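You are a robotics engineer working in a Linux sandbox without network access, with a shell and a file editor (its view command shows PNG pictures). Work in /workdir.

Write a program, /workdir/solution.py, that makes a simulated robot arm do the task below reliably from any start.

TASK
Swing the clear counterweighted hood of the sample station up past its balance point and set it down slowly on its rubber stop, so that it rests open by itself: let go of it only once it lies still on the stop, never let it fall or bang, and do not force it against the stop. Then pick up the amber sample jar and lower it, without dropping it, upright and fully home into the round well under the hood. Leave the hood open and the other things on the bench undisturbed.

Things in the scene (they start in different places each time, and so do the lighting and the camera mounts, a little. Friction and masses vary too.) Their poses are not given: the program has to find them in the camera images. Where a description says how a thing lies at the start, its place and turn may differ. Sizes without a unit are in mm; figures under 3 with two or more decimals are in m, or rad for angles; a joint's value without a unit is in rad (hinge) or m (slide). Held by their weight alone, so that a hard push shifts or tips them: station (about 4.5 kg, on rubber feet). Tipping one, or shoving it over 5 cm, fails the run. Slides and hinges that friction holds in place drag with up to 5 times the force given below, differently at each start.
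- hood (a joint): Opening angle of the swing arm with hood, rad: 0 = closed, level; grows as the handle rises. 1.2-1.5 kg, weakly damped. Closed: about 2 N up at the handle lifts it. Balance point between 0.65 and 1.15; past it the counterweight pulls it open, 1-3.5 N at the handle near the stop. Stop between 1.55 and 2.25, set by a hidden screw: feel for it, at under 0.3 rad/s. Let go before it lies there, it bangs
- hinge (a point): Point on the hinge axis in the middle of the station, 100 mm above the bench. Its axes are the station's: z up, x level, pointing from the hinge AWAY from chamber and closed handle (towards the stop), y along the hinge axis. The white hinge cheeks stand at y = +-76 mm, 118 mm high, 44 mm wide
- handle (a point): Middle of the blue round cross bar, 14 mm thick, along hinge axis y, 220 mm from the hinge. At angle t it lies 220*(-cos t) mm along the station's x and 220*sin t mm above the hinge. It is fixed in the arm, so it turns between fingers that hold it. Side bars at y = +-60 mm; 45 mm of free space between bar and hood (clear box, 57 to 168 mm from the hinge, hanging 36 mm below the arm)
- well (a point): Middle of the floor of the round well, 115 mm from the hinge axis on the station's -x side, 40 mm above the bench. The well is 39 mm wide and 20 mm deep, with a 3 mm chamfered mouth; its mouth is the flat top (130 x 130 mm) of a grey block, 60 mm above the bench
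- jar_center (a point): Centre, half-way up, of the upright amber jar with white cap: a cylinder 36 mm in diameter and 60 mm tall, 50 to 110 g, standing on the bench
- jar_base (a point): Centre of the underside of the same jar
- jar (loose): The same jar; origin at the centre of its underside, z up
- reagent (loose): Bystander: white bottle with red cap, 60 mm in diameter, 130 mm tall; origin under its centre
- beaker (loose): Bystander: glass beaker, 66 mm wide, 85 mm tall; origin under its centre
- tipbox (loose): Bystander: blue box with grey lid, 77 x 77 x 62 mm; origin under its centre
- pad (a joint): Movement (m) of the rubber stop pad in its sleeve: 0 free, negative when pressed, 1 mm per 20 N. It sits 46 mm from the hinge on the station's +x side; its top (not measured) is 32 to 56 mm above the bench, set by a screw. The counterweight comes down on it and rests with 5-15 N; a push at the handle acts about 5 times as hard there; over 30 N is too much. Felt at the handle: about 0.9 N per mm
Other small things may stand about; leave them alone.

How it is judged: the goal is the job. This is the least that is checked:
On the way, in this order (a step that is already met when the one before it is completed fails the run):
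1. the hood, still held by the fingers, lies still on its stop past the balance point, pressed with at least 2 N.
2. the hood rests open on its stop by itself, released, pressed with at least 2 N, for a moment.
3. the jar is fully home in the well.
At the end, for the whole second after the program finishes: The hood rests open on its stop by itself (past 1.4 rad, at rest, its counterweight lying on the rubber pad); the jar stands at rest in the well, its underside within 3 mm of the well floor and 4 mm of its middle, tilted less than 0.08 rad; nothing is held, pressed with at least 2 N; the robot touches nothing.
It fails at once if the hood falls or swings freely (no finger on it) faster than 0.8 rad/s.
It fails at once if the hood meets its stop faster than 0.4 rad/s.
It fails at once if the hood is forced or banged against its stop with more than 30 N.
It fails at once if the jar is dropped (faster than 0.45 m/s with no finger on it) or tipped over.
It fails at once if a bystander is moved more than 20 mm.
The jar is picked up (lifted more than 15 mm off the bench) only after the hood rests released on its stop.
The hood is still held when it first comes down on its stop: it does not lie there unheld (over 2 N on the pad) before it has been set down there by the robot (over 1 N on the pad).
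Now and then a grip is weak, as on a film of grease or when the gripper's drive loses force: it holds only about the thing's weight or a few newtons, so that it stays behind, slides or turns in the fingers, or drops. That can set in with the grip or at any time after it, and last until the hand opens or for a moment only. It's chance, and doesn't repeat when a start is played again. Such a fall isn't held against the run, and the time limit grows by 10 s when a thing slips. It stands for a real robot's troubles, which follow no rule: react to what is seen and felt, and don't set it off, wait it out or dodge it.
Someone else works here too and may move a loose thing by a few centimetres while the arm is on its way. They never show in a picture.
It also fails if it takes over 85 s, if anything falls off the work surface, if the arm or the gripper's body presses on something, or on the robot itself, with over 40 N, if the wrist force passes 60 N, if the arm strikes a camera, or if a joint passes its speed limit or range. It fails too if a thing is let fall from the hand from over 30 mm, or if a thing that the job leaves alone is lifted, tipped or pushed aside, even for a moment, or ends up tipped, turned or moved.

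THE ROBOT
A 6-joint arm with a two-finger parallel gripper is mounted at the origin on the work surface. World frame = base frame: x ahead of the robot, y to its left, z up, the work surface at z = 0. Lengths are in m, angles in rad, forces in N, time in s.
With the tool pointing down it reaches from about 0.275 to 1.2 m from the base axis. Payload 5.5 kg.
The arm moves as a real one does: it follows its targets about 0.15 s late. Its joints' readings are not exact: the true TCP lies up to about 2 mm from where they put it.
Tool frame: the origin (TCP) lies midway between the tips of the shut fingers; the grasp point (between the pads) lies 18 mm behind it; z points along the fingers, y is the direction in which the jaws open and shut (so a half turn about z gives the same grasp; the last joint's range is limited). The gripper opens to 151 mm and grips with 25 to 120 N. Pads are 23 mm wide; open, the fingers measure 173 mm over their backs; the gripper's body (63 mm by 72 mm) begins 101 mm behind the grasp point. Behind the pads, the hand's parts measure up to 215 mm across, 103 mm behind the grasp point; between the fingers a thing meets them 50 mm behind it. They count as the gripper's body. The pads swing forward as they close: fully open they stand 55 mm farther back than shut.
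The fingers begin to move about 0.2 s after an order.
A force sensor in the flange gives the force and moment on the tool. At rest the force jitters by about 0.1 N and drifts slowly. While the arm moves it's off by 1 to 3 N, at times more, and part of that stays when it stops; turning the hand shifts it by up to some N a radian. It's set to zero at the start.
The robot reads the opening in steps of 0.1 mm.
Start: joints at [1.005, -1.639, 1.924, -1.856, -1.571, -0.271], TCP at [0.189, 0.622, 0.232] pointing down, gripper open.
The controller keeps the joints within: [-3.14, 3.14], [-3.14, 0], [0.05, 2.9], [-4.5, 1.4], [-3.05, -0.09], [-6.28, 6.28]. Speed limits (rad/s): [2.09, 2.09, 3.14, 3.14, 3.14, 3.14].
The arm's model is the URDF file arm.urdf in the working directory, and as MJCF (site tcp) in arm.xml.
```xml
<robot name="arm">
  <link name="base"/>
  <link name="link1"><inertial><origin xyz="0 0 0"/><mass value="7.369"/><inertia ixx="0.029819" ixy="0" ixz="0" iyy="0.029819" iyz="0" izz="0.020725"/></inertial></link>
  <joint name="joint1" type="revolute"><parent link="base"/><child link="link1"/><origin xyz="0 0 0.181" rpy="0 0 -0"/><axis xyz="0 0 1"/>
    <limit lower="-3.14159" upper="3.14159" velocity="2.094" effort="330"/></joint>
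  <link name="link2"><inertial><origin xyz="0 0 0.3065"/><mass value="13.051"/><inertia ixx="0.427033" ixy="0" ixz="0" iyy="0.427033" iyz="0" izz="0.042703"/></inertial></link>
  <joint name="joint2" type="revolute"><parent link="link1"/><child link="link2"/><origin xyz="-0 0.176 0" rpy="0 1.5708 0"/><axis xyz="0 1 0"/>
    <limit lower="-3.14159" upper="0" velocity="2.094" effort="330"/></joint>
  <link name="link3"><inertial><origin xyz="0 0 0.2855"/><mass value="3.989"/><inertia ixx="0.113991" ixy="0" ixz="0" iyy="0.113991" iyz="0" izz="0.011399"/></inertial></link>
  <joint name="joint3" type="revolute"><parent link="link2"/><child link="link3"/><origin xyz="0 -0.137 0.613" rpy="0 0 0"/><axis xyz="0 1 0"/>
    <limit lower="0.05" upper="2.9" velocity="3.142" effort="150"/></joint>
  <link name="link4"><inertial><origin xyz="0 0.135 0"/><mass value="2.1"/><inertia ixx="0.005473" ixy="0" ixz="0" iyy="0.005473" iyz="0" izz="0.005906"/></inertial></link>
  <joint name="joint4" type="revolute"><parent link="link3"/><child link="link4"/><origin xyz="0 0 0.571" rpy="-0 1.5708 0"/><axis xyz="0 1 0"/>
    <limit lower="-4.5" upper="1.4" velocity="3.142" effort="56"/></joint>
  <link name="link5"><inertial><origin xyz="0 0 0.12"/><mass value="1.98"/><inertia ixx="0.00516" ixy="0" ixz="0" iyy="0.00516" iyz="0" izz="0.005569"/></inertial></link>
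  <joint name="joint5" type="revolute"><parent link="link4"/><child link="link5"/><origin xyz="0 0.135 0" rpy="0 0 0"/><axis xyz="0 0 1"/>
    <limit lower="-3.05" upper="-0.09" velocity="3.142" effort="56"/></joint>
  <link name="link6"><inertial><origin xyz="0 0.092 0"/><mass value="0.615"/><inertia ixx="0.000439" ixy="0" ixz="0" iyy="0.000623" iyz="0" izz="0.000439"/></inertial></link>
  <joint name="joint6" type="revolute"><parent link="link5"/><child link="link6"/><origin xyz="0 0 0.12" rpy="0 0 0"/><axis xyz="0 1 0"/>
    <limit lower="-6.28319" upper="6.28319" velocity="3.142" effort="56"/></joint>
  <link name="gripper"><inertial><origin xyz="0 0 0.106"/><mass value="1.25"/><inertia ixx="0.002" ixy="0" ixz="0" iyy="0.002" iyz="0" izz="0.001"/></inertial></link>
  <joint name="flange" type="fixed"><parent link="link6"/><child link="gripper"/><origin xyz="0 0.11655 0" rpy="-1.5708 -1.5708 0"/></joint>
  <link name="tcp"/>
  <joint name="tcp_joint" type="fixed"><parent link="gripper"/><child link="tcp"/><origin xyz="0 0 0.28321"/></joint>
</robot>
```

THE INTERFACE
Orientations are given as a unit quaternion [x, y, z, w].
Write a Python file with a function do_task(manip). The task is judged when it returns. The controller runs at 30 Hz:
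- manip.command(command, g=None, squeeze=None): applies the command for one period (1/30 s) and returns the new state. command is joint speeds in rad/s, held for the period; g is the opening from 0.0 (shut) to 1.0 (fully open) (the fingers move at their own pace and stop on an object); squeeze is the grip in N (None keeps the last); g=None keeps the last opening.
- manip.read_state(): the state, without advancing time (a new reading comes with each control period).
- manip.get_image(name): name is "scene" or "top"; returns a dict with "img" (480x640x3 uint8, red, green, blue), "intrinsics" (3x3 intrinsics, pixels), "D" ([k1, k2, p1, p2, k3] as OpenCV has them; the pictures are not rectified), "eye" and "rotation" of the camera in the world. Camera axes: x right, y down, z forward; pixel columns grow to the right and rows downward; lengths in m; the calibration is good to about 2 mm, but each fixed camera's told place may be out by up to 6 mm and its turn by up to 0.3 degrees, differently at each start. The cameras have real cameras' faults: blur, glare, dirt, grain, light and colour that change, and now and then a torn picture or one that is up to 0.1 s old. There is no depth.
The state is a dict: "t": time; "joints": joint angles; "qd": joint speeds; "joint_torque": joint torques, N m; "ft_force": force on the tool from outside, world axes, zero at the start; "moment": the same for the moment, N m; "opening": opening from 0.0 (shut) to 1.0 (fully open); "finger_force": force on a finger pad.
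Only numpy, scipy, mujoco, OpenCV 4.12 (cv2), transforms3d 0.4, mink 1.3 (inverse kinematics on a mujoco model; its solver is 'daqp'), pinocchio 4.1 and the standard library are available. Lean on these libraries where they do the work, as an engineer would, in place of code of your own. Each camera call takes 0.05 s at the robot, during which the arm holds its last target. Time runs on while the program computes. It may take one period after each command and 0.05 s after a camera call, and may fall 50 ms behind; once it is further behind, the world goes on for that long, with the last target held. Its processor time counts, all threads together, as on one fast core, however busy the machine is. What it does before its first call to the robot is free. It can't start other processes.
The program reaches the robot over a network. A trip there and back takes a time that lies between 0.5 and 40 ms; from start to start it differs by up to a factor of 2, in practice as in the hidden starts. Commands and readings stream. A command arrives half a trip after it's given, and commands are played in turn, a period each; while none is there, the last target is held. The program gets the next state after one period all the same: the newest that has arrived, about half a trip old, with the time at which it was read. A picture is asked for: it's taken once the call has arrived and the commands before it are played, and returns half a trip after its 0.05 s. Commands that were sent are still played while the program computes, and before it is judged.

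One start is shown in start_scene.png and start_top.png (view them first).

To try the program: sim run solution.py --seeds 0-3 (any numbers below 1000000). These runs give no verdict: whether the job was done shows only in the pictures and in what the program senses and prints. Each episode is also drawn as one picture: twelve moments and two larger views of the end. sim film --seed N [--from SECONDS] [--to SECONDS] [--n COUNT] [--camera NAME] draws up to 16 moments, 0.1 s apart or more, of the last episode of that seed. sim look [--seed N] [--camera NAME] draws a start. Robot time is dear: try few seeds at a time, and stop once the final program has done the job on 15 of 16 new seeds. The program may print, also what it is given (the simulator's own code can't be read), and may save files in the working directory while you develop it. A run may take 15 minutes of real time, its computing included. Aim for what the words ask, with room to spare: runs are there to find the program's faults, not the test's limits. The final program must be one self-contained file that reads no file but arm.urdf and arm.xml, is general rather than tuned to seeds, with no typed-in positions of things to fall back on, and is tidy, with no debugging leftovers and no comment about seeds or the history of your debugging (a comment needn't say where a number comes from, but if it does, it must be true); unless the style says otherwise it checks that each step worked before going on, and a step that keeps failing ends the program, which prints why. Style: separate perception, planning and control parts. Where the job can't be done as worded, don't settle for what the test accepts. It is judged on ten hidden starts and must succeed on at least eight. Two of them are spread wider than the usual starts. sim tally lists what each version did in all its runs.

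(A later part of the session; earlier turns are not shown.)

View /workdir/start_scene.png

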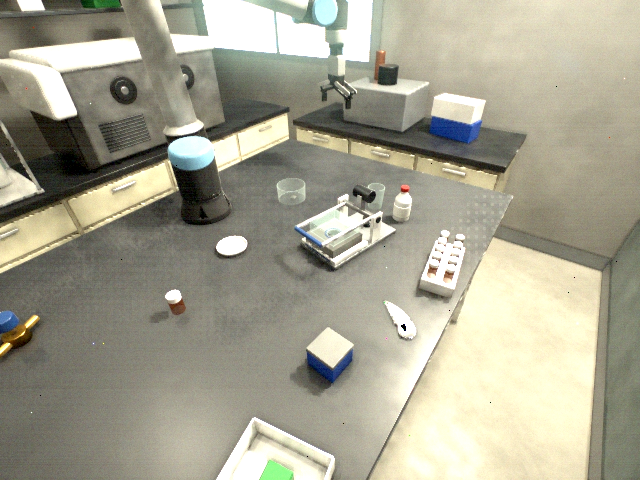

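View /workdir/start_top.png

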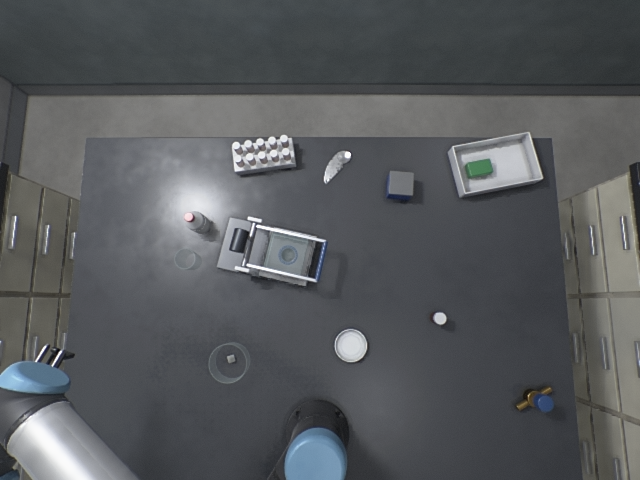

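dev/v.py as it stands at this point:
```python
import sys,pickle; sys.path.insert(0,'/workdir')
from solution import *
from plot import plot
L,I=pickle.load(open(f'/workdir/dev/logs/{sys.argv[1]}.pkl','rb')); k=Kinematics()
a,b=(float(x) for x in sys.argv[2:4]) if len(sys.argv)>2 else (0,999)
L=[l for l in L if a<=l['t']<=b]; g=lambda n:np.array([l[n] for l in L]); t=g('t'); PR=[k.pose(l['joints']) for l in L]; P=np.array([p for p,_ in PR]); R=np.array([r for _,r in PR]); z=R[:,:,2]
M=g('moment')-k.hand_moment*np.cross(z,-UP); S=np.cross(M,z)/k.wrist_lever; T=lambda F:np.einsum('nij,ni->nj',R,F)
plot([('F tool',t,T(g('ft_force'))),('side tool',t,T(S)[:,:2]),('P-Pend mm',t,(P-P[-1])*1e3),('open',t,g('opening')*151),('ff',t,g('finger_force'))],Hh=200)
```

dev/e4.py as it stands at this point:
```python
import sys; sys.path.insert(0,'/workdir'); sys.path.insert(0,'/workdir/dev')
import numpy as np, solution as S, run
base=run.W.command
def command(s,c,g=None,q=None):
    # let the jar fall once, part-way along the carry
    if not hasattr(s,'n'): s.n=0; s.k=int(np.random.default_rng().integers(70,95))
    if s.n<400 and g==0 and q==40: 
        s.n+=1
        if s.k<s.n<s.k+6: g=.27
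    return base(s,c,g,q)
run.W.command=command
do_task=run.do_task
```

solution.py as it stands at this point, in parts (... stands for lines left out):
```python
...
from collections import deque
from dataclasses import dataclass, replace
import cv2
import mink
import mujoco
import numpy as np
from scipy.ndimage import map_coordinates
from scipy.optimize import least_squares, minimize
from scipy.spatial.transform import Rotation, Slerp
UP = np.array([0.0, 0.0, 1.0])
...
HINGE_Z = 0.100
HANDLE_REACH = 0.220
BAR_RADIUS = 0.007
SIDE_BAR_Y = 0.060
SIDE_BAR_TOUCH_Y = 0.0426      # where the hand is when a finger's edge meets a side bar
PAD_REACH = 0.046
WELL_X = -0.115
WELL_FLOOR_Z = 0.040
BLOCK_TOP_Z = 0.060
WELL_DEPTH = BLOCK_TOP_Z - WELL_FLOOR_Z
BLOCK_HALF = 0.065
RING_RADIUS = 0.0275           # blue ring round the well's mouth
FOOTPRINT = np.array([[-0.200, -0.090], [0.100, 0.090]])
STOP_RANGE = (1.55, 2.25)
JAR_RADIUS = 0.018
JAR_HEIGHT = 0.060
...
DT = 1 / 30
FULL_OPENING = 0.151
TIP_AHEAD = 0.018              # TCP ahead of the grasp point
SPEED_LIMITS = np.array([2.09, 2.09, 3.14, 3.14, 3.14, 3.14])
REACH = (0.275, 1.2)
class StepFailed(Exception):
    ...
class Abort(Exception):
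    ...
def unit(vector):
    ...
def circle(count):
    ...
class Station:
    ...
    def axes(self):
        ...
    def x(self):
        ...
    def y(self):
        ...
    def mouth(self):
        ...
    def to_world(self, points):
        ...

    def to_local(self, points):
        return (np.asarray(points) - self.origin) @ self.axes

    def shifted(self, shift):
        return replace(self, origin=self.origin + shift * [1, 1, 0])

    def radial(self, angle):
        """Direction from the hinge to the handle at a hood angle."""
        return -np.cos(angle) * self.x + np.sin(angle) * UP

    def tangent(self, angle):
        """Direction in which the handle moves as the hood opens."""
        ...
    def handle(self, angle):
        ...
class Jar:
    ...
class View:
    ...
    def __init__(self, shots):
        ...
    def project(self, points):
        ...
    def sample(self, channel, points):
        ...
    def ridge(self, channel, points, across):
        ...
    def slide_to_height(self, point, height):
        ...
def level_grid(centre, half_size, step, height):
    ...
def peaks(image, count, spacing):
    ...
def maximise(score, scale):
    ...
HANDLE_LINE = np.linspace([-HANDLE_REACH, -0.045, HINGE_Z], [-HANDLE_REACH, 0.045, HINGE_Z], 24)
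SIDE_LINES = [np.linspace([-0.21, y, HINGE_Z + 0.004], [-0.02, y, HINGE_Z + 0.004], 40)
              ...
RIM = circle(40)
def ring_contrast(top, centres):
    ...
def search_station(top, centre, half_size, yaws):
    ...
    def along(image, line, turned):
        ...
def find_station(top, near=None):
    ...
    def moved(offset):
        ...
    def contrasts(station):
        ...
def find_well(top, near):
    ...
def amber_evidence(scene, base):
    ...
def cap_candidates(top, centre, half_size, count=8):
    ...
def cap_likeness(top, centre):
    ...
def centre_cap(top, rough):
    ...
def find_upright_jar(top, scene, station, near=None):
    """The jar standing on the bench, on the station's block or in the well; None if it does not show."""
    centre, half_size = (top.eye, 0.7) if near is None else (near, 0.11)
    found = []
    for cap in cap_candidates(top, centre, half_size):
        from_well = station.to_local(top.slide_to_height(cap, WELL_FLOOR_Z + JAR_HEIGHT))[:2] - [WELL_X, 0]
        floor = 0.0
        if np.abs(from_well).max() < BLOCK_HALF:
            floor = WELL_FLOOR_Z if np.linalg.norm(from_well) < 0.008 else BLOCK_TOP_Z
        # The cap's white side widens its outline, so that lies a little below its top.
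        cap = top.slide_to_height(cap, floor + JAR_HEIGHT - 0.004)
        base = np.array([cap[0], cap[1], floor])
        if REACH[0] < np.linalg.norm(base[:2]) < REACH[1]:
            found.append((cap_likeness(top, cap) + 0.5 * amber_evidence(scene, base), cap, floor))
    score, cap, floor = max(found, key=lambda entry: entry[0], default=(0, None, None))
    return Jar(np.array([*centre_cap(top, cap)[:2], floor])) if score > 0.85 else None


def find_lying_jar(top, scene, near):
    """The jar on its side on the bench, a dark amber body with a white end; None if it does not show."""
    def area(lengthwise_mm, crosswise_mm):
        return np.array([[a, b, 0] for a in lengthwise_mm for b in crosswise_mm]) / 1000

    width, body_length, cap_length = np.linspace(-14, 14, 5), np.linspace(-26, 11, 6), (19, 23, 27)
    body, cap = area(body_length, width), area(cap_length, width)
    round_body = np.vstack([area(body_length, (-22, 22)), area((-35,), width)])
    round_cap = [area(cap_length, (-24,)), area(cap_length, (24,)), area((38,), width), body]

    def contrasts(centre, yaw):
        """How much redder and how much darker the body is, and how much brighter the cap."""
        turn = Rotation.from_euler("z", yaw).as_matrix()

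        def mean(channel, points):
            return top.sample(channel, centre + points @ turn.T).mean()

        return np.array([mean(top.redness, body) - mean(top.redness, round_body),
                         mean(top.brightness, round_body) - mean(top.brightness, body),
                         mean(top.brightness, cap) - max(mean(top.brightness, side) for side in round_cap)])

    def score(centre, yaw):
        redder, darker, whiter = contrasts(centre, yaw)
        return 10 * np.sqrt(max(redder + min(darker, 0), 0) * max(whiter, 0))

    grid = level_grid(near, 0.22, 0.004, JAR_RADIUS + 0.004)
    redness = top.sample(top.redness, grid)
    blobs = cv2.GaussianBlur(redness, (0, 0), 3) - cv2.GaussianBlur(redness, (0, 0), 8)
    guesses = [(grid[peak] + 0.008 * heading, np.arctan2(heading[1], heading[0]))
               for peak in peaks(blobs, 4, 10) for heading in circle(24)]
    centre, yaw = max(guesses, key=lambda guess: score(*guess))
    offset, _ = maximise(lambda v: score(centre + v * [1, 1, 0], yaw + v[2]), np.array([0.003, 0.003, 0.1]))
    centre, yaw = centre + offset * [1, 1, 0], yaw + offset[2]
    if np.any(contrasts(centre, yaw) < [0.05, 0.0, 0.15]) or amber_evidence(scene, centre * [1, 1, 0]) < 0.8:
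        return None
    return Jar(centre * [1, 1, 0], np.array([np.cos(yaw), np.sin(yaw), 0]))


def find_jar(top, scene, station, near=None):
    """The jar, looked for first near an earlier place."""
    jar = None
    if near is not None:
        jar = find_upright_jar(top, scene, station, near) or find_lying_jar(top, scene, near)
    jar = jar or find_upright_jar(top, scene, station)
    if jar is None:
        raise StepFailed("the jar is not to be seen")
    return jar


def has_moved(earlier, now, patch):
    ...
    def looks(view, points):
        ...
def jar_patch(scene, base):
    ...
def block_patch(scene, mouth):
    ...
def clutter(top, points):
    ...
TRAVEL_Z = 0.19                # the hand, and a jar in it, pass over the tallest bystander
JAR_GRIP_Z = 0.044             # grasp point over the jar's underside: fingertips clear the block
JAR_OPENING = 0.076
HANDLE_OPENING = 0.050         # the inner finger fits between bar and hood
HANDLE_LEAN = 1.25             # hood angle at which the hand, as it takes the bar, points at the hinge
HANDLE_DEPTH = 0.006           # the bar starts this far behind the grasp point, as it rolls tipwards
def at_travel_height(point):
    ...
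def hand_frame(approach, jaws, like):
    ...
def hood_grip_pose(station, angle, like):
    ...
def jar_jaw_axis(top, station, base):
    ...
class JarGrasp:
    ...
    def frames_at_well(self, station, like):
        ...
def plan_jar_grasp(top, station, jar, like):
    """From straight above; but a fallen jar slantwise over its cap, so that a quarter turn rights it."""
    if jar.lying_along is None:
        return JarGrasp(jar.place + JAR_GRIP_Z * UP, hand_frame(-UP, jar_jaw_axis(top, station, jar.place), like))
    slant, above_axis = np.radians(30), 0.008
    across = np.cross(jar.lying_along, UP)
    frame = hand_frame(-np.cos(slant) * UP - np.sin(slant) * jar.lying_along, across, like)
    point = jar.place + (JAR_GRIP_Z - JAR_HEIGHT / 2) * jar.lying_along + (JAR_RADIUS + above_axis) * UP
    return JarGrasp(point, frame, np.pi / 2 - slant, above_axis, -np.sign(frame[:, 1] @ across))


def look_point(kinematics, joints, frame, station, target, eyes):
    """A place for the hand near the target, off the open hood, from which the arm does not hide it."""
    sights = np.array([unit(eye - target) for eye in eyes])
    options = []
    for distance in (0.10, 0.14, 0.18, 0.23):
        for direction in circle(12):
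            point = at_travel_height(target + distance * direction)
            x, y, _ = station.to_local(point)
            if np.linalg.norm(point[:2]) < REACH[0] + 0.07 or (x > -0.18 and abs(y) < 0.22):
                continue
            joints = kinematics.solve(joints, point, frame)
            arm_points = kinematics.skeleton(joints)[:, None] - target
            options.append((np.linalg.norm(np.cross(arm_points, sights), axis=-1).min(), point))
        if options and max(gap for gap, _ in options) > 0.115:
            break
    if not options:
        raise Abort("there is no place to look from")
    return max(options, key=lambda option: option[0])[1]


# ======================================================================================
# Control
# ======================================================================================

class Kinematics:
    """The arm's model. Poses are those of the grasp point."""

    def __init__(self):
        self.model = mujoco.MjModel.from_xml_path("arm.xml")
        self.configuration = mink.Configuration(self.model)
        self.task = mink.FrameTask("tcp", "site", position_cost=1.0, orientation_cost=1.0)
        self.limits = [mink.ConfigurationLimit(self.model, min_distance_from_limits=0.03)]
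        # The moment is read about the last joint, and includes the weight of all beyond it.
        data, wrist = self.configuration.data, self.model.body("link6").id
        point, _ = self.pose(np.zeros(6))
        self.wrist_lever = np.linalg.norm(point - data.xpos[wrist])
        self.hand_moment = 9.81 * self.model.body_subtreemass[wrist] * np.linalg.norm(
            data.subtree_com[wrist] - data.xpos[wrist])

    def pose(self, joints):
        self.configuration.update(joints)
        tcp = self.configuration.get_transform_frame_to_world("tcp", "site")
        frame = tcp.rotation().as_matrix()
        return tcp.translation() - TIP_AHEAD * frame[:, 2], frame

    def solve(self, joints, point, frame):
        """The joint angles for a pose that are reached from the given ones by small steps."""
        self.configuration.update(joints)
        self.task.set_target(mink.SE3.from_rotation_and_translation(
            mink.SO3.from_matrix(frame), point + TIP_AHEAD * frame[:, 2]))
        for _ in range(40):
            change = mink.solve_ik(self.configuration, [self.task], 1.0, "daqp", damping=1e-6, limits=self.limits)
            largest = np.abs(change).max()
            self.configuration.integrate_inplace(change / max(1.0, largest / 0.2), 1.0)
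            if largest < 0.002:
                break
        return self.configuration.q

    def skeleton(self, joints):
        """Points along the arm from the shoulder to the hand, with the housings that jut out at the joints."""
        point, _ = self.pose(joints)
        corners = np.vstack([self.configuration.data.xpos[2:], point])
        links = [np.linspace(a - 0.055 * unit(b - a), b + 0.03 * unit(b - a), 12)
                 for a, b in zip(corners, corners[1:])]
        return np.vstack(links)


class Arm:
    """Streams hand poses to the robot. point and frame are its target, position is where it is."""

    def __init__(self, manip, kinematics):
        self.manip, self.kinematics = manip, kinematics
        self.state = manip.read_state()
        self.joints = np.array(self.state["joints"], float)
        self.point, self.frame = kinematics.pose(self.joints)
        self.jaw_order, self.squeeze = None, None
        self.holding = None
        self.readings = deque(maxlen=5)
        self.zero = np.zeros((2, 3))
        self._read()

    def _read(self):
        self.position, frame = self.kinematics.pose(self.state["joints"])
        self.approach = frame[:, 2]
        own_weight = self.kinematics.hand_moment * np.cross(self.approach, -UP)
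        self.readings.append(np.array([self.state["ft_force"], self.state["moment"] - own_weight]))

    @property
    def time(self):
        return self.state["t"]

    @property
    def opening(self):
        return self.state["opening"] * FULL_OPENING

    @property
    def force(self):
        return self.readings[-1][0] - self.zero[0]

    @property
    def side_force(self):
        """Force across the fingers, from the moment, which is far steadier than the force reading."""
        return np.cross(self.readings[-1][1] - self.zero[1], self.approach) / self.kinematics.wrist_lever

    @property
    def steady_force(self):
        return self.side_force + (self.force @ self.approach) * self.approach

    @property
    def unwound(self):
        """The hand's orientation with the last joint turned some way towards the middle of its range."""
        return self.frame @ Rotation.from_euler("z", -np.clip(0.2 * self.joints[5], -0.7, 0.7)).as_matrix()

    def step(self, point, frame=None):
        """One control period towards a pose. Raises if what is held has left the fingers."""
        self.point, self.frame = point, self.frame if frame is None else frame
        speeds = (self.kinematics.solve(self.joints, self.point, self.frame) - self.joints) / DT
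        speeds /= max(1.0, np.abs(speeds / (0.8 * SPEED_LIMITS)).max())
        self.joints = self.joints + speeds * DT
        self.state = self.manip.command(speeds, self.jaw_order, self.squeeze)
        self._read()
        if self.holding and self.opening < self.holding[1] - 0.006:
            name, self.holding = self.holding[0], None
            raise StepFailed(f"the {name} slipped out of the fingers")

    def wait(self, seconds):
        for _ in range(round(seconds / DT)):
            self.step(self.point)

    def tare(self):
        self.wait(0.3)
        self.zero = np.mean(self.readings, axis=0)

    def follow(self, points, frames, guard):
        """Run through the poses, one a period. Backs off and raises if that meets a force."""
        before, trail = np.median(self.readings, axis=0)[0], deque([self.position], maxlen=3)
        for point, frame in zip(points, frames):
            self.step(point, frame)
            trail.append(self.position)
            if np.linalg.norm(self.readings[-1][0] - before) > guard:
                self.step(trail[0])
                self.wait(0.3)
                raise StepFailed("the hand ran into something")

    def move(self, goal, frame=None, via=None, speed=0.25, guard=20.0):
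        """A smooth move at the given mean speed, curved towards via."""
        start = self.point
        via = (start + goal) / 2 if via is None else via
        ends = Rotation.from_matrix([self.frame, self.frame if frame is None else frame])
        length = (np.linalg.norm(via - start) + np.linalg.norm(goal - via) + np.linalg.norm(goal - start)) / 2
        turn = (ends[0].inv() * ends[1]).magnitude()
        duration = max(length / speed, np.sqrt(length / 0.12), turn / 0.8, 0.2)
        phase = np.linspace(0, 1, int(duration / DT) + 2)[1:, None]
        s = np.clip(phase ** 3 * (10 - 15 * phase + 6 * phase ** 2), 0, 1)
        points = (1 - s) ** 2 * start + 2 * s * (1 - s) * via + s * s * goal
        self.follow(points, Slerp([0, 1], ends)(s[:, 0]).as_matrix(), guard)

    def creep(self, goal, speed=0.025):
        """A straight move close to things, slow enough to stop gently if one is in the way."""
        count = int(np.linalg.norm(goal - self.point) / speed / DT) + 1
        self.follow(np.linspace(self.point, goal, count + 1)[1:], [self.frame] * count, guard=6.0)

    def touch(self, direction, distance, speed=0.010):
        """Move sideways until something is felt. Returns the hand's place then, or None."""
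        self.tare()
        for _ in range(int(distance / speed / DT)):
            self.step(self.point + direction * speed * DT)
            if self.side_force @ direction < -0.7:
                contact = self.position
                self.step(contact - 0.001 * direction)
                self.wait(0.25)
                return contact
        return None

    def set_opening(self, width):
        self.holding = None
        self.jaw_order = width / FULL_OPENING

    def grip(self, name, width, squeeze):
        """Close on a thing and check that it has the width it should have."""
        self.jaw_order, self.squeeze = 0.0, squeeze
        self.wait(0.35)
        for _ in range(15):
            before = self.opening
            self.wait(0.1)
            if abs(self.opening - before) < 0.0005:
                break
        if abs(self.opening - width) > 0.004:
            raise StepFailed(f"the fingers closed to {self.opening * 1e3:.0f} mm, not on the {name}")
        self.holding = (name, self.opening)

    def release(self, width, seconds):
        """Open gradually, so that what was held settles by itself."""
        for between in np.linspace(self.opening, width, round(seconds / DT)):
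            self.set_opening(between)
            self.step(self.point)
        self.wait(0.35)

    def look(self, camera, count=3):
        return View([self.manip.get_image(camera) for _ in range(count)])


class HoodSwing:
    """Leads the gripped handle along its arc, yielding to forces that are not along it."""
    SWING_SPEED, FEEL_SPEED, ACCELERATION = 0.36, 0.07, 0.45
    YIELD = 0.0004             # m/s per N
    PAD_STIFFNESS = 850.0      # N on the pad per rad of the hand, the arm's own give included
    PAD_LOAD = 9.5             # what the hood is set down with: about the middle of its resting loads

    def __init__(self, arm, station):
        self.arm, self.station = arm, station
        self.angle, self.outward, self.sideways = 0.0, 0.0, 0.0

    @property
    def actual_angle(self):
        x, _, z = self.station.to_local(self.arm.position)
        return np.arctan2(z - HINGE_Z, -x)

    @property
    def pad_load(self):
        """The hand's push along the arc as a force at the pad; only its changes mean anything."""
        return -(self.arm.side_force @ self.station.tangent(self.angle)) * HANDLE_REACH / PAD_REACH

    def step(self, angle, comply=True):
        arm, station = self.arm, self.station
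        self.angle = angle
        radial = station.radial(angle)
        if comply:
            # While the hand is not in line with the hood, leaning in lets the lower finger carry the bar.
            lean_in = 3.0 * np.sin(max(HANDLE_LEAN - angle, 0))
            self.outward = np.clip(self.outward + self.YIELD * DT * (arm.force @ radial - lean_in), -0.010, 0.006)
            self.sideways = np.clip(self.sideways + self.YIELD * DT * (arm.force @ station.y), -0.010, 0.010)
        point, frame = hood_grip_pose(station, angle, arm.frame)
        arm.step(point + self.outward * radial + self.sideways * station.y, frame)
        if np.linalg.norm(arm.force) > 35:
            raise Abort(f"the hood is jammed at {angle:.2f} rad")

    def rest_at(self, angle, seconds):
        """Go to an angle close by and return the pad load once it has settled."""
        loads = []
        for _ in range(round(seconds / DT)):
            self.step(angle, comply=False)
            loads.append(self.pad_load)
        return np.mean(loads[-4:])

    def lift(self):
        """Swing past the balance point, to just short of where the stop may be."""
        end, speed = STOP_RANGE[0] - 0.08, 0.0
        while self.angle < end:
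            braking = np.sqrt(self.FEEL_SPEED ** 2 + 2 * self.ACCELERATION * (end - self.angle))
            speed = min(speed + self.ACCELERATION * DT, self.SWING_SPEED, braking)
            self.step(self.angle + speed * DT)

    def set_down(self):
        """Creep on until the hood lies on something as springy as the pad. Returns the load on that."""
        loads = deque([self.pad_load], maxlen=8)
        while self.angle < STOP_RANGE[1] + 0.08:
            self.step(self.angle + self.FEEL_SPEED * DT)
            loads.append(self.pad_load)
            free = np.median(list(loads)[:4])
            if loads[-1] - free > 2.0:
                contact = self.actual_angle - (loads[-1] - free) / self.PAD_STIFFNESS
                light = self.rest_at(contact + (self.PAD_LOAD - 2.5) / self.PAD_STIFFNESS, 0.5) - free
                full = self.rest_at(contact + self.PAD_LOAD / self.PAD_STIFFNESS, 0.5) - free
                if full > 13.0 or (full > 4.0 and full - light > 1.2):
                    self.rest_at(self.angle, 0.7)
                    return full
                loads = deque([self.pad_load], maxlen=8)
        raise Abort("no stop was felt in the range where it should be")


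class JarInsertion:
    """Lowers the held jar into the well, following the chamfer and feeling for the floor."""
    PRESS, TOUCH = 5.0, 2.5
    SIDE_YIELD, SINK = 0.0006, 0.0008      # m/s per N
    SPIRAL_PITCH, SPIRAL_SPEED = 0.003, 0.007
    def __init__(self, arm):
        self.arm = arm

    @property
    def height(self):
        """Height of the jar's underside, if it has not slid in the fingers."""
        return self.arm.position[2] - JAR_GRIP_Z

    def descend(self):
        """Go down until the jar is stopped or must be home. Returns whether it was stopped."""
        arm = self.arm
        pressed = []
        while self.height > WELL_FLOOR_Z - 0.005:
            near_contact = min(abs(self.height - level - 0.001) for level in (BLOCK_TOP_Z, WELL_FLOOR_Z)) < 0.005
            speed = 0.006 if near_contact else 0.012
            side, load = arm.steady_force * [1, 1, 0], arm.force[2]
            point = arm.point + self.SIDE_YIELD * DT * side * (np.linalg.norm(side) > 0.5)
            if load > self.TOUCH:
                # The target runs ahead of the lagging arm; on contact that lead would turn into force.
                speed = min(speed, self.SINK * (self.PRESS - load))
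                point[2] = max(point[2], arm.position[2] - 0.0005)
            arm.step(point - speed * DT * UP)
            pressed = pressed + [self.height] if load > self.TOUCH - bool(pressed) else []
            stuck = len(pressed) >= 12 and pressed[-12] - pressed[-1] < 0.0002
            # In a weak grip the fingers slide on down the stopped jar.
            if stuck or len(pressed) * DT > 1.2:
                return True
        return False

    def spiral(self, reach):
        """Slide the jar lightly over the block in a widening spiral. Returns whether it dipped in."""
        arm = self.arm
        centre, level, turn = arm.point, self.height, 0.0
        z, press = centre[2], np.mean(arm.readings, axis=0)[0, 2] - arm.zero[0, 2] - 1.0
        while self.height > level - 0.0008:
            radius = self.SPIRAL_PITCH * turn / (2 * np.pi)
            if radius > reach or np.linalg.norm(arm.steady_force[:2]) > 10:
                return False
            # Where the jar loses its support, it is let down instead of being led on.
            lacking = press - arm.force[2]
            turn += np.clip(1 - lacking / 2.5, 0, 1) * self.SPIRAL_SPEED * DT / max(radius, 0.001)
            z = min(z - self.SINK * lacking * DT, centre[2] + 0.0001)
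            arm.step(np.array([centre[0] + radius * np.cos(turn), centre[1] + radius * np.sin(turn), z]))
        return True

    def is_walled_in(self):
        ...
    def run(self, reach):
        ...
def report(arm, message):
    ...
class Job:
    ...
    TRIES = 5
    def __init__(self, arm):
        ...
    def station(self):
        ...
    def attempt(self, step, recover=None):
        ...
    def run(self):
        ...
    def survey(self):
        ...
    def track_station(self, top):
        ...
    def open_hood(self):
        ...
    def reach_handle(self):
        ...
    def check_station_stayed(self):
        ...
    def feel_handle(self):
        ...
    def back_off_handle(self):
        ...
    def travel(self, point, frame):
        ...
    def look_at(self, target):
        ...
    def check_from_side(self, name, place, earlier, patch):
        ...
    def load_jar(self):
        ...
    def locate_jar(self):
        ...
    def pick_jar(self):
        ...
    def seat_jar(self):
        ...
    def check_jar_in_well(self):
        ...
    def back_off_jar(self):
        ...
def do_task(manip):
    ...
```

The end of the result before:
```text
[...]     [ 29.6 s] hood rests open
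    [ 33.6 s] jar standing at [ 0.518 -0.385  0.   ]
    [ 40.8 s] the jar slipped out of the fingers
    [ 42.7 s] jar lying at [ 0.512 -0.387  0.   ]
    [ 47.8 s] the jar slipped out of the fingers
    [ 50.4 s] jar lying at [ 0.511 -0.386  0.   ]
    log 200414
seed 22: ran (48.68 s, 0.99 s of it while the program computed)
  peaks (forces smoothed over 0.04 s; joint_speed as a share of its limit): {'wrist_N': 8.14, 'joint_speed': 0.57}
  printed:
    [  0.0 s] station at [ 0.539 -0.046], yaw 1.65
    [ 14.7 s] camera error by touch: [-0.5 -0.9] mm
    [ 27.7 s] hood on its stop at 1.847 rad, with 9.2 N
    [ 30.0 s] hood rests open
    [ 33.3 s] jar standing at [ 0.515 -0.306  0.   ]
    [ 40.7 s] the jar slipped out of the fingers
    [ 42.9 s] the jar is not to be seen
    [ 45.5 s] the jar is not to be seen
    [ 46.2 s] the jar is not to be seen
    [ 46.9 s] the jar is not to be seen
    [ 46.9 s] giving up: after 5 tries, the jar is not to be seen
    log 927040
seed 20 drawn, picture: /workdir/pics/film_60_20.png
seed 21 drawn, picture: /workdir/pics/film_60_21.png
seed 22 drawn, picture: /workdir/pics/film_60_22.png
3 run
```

```bash
cd /workdir; python dev/v.py 200414 45 95
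```

View /tmp/p.png

View /workdir/pics/film_60_21.png

View /workdir/pics/film_60_22.png

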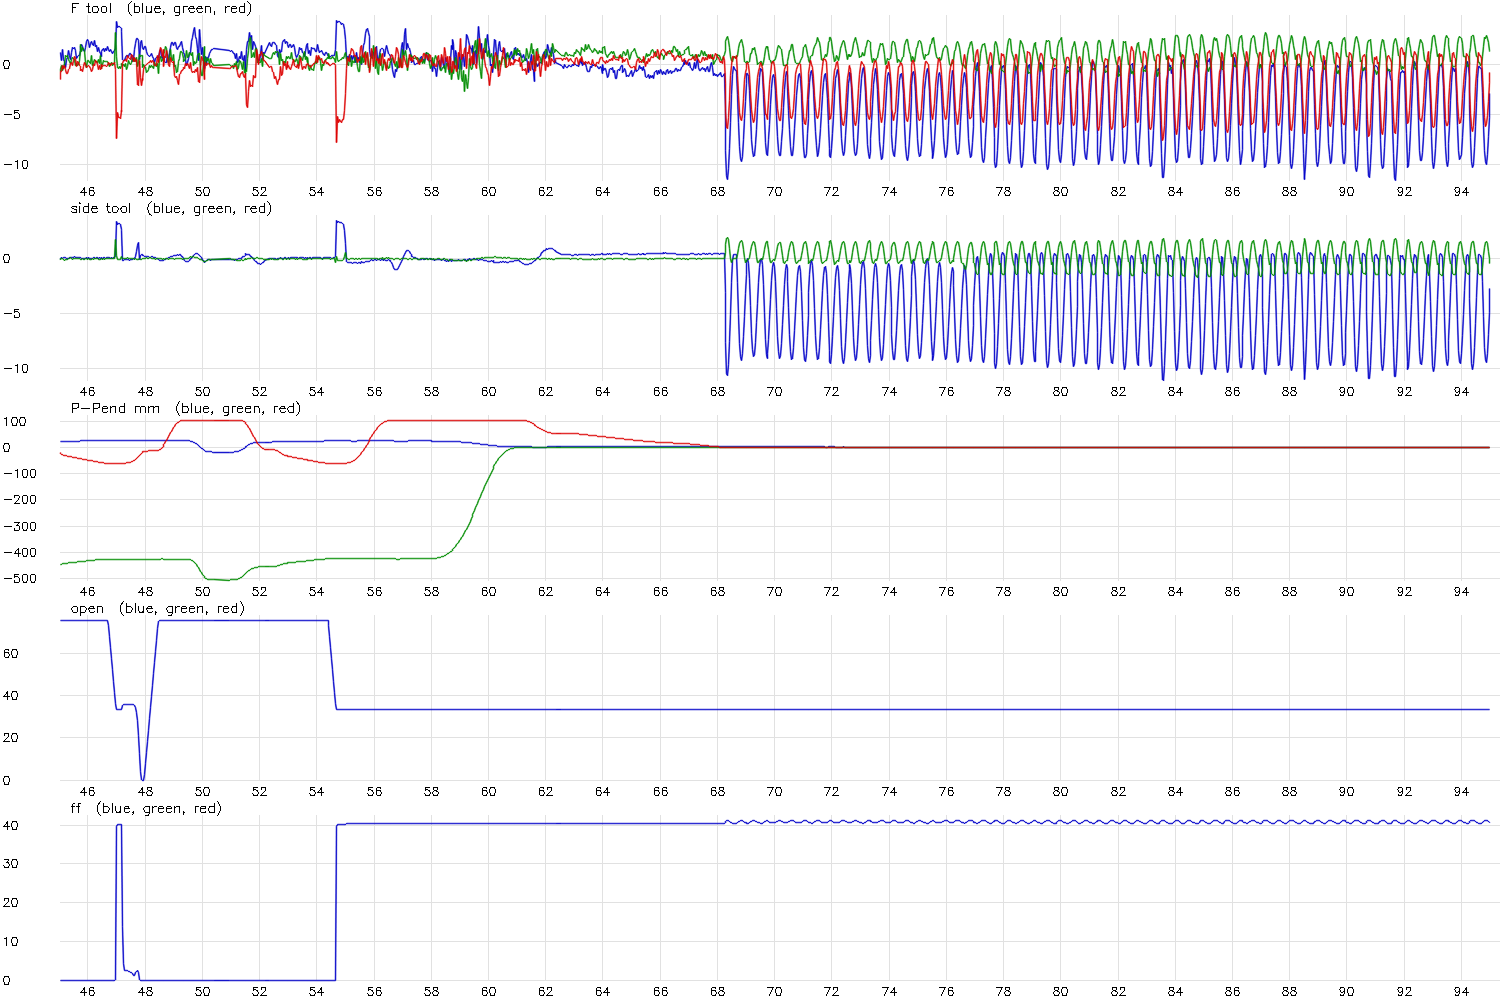

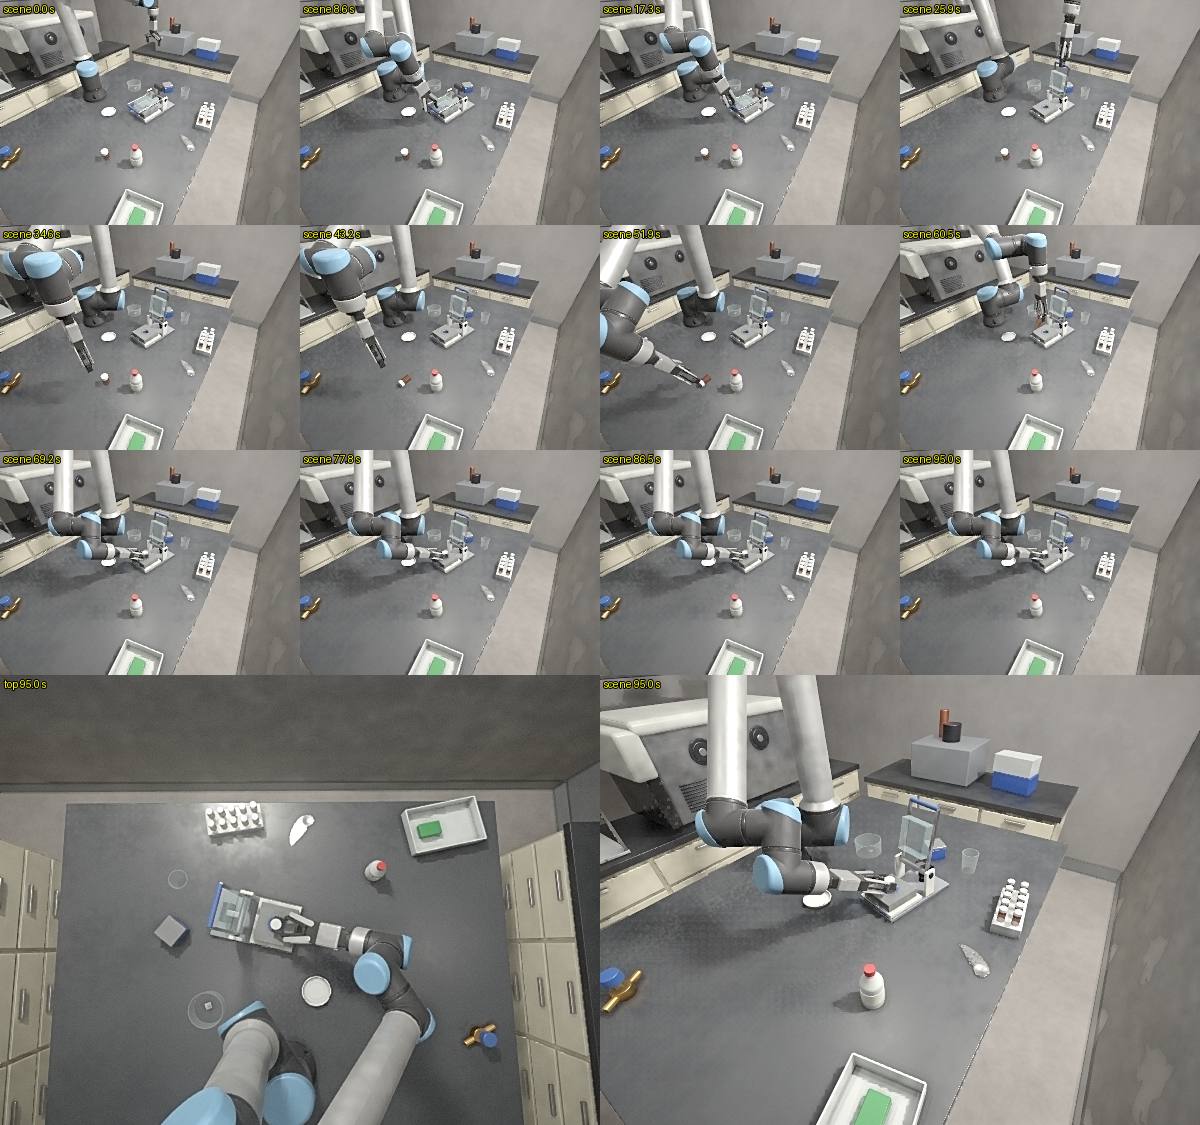

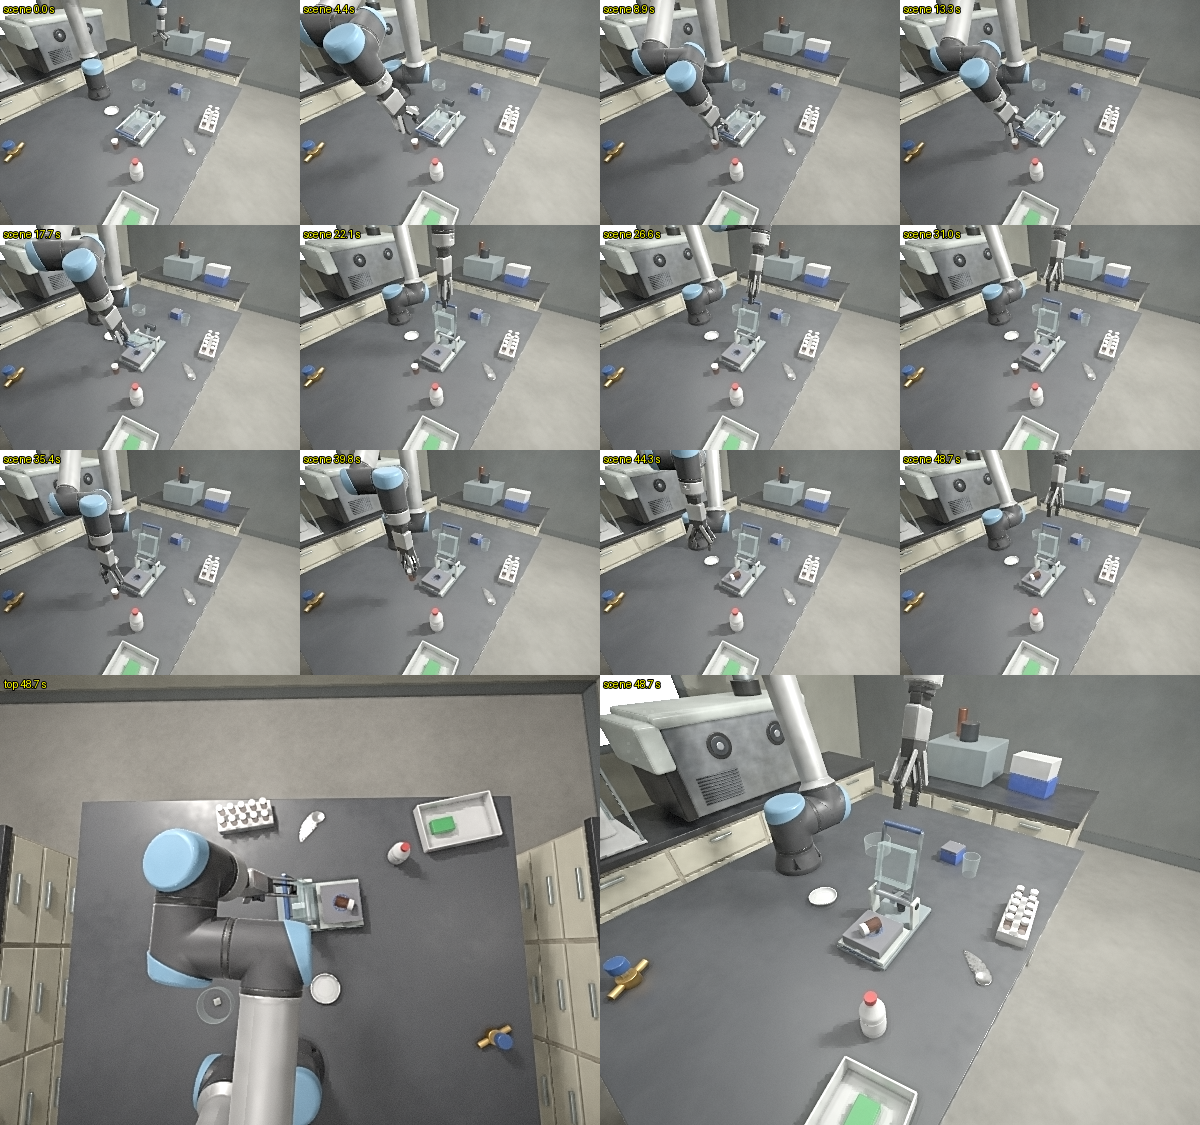

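```bash
cd /workdir; python - <<'E'
s=open('solution.py').read()
def rep(a,b):
    global s
    assert s.count(a)==1,a
    s=s.replace(a,b)
def between(a,b,new):
    global s
    i=s.index(a); j=s.index(b,i); s=s[:i]+new+s[j:]
rep("PRESS, TOUCH = 5.0, 2.5\n    SIDE_YIELD, SINK = 0.0006, 0.0008 ","PRESS, TOUCH = 6.0, 2.5\n    SIDE_YIELD, SINK = 0.0005, 0.0003 ")
between('    def descend(self)','    def spiral','''    def lower(self, speed):
        """One period downwards, giving way to a push from the side."""
        arm = self.arm
        side = arm.steady_force * [1, 1, 0]
        arm.step(arm.point + (self.SIDE_YIELD * side * (np.linalg.norm(side) > 0.5) - speed * UP) * DT)

    def press(self):
        """Lean on what the jar has met. Returns whether that holds it up."""
        arm = self.arm
        # The target runs ahead of the lagging arm; in contact that lead would turn into force.
        arm.step(np.array([*arm.point[:2], max(arm.point[2], arm.position[2] - 0.0004)]))
        loads, heights = deque(maxlen=8), deque(maxlen=14)
        # The time is limited because a weak grip lets the fingers slide on down a stopped jar.
        for _ in range(round(1.5 / DT)):
            self.lower(self.SINK * (self.PRESS - arm.force[2]))
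            loads.append(arm.force[2])
            heights.append(self.height)
            if len(loads) == loads.maxlen and np.mean(loads) < self.TOUCH - 1:
                return False
            if len(heights) == heights.maxlen and np.mean(loads) > self.TOUCH and heights[0] - heights[-1] < 0.00015:
                break
        return True

    def descend(self):
        """Go down until the jar is stopped or must be home. Returns whether it was stopped."""
        deadline = self.arm.time + 12
        while self.height > WELL_FLOOR_Z - 0.005:
            if self.arm.time > deadline:
                raise StepFailed("the jar makes no headway")
            near_contact = min(abs(self.height - level - 0.001) for level in (BLOCK_TOP_Z, WELL_FLOOR_Z)) < 0.005
            self.lower(0.006 if near_contact else 0.012)
            if self.arm.force[2] > self.TOUCH + 1 and self.press():
                return True
        return False

''')
rep("z = min(z - self.SINK * lacking * DT, centre[2] + 0.0001)","z = min(z - self.SINK * lacking * DT, centre[2] + 0.0001)")
rep('''        while self.height > level - 0.0008:
            radius = self.SPIRAL_PITCH * turn / (2 * np.pi)
            if radius > reach or''','''        while self.height > level - 0.0006:
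            radius = self.SPIRAL_PITCH * turn / (2 * np.pi)
            if radius > reach or''')
rep("def find_lying_jar(top, scene, near):\n    \"\"\"The jar on its side on the bench, a dark","def find_lying_jar(top, scene, station, near):\n    \"\"\"The jar on its side, a dark")
rep('''    if np.any(contrasts(centre, yaw) < [0.05, 0.0, 0.15]) or amber_evidence(scene, centre * [1, 1, 0]) < 0.8:
        return None
    return Jar(centre * [1, 1, 0], np.array([np.cos(yaw), np.sin(yaw), 0]))
''','''    raised = top.slide_to_height(centre, centre[2] + BLOCK_TOP_Z)
    place = np.array([*raised[:2], BLOCK_TOP_Z]) if station.is_over_block(raised) else centre * [1, 1, 0]
    if np.any(contrasts(centre, yaw) < [0.07, 0.0, 0.1]) or amber_evidence(scene, place) < 0.8:
        return None
    return Jar(place, np.array([np.cos(yaw), np.sin(yaw), 0]))
''')
rep("find_lying_jar(top, scene, near)\n","find_lying_jar(top, scene, station, near)\n")
rep('''    def radial(self''','''    def is_over_block(self, point):
        return np.abs(self.to_local(point)[:2] - [WELL_X, 0]).max() < BLOCK_HALF

    def radial(self''')
rep('''        from_well = station.to_local(top.slide_to_height(cap, WELL_FLOOR_Z + JAR_HEIGHT))[:2] - [WELL_X, 0]
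        floor = 0.0
        if np.abs(from_well).max() < BLOCK_HALF:
            floor = WELL_FLOOR_Z if np.linalg.norm(from_well) < 0.008 else BLOCK_TOP_Z
''','''        raised, floor = top.slide_to_height(cap, WELL_FLOOR_Z + JAR_HEIGHT), 0.0
        if station.is_over_block(raised):
            floor = WELL_FLOOR_Z if np.linalg.norm((raised - station.mouth)[:2]) < 0.008 else BLOCK_TOP_Z
''')
rep('''    across = np.cross(jar.lying_along, UP)
''','''    if jar.place[2] > 0 and jar.lying_along @ station.x > 0.4:
        raise Abort("the jar lies with its cap to the hood, which leaves no room for the hand")
    across = np.cross(jar.lying_along, UP)
''')
open('solution.py','w').write(s)
E
python - <<'E'
import pickle
from solution import *
L,I=pickle.load(open('dev/logs/927040.pkl','rb')); st=find_station(View([I[0][2]]))
for (n,t,r),(n2,t2,r2) in zip(I,I[1:]):
    if n=='top' and n2=='scene' and t==t2: print(t,find_lying_jar(View([r]),View([r2]),st,st.mouth),find_well(View([r]),st.mouth),st.mouth)
E
cat > dev/e5.py <<'E'
import sys; sys.path.insert(0,'/workdir'); sys.path.insert(0,'/workdir/dev')
import numpy as np, solution as S, run
# aim 4 mm off, in a random direction, to exercise the search
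orig=S.JarInsertion.run
def off(s,reach):
    a=np.random.default_rng().uniform(0,6.28); s.arm.move(s.arm.point+.004*np.array([np.cos(a),np.sin(a),0])); orig(s,reach)
S.JarInsertion.run=off
do_task=run.do_task
E
sim run dev/e4.py --seeds 21,22 | grep -v drawn; sim run dev/e5.py --seeds 14,23,24 | grep -v drawn
```

```text
0 None [ 0.54761391 -0.16103465  0.06      ] [ 0.54830818 -0.16044789  0.06      ]
30.2583 None [ 0.54727612 -0.1610822   0.06      ] [ 0.54830818 -0.16044789  0.06      ]
33.3167 None [ 0.54725958 -0.16108011  0.06      ] [ 0.54830818 -0.16044789  0.06      ]
42.9 Jar(place=array([ 0.54398199, -0.16729946,  0.06      ]), lying_along=array([-0.25133296, -0.96790069,  0.        ])) [ 0.54755743 -0.16164122  0.06      ] [ 0.54830818 -0.16044789  0.06      ]
45.5 Jar(place=array([ 0.54414125, -0.16734434,  0.06      ]), lying_along=array([-0.26588748, -0.96400407,  0.        ])) [ 0.5475567  -0.16164311  0.06      ] [ 0.54830818 -0.16044789  0.06      ]
46.1917 Jar(place=array([ 0.54430471, -0.16725673,  0.06      ]), lying_along=array([-0.26465371, -0.96434351,  0.        ])) [ 0.54756454 -0.16163235  0.06      ] [ 0.54830818 -0.16044789  0.06      ]
46.8917 Jar(place=array([ 0.54391022, -0.16728294,  0.06      ]), lying_along=array([-0.25644844, -0.96655791,  0.        ])) [ 0.54755878 -0.16166486  0.06      ] [ 0.54830818 -0.16044789  0.06      ]
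seed 21: ran (72.06 s, 0.68 s of it while the program computed)
  peaks (forces smoothed over 0.04 s; joint_speed as a share of its limit): {'wrist_N': 13.62, 'joint_speed': 0.71}
  printed:
    [  0.0 s] station at [0.526 0.15 ], yaw 1.31
    [ 15.4 s] camera error by touch: [6.8 6.9] mm
    [ 27.2 s] hood on its stop at 1.771 rad, with 11.7 N
    [ 29.5 s] hood rests open
    [ 33.6 s] jar standing at [ 0.518 -0.385  0.   ]
    [ 40.3 s] the jar slipped out of the fingers
    [ 42.0 s] jar lying at [ 0.555 -0.397  0.   ]
    [ 44.8 s] the jar seems to have been moved
    [ 48.2 s] jar lying at [ 0.555 -0.397  0.   ]
    [ 66.6 s] jar set down at a height of 39.7 mm, 0.2 mm from the aim
    [ 70.3 s] jar seen in the well from the top
    [ 70.3 s] done
    log 200414
seed 22: ran (71.15 s, 0.79 s of it while the program computed)
  peaks (forces smoothed over 0.04 s; joint_speed as a share of its limit): {'wrist_N': 9.73, 'joint_speed': 0.57}
  printed:
    [  0.0 s] station at [ 0.539 -0.046], yaw 1.65
    [ 14.7 s] camera error by touch: [-0.5 -0.9] mm
    [ 27.7 s] hood on its stop at 1.847 rad, with 9.2 N
    [ 30.0 s] hood rests open
    [ 33.3 s] jar standing at [ 0.515 -0.306  0.   ]
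    [ 40.1 s] the jar slipped out of the fingers
    [ 42.0 s] the jar is not to be seen
    [ 47.7 s] jar lying at [ 0.466 -0.3    0.   ]
    [ 65.7 s] jar set down at a height of 39.9 mm, 0.0 mm from the aim
    [ 69.4 s] jar seen in the well from the top
    [ 69.4 s] done
    log 927040
2 run
seed 14: ran (74.2 s, 0.53 s of it while the program computed)
  peaks (forces smoothed over 0.04 s; joint_speed as a share of its limit): {'wrist_N': 8.77, 'joint_speed': 0.7}
  printed:
    [  0.0 s] station at [0.557 0.133], yaw 1.79
    [ 15.3 s] camera error by touch: [-0.3  7.6] mm
    [ 27.3 s] hood on its stop at 1.780 rad, with 12.1 N
    [ 29.6 s] hood rests open
    [ 33.2 s] jar standing at [ 0.372 -0.22   0.   ]
    [ 46.6 s] jar stopped at a height of 60.7 mm
    [ 50.6 s] the jar does not go into the well
    [ 60.5 s] jar stopped at a height of 60.7 mm
    [ 68.7 s] jar set down at a height of 40.7 mm, 2.3 mm from the aim
    [ 72.4 s] jar seen in the well from the top
    [ 72.4 s] done
    log 193565
seed 23: ran (59.28 s, 0.46 s of it while the program computed)
  peaks (forces smoothed over 0.04 s; joint_speed as a share of its limit): {'wrist_N': 8.53, 'joint_speed': 0.6}; upsets: ['station was moved 27 mm at 5.0 s']
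  printed:
    [  0.0 s] station at [0.62  0.176], yaw 1.33
    [  5.4 s] the station has been moved
    [ 17.2 s] camera error by touch: [ 1.7 -3.1] mm
    [ 29.0 s] hood on its stop at 1.766 rad, with 12.8 N
    [ 31.3 s] hood rests open
    [ 35.2 s] jar standing at [ 0.573 -0.246  0.   ]
    [ 48.8 s] jar stopped at a height of 60.6 mm
    [ 53.8 s] jar set down at a height of 40.6 mm, 1.0 mm from the aim
    [ 57.5 s] jar seen in the well from the top
    [ 57.5 s] done
    log 109483
seed 24: ran (59.74 s, 0.49 s of it while the program computed)
  peaks (forces smoothed over 0.04 s; joint_speed as a share of its limit): {'wrist_N': 8.52, 'joint_speed': 0.79}; upsets: ['station was moved 35 mm at 5.1 s']
  printed:
    [  0.0 s] station at [0.507 0.169], yaw 1.57
    [  5.4 s] the station has been moved
    [ 18.0 s] camera error by touch: [-3.6  8.4] mm
    [ 30.5 s] hood on its stop at 1.816 rad, with 11.6 N
    [ 32.8 s] hood rests open
    [ 36.2 s] jar standing at [ 0.503 -0.197  0.   ]
    [ 49.0 s] jar stopped at a height of 60.5 mm
    [ 54.4 s] jar set down at a height of 40.6 mm, 0.8 mm from the aim
    [ 58.0 s] jar seen in the well from the top
    [ 58.0 s] done
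    log 102173
3 run
```

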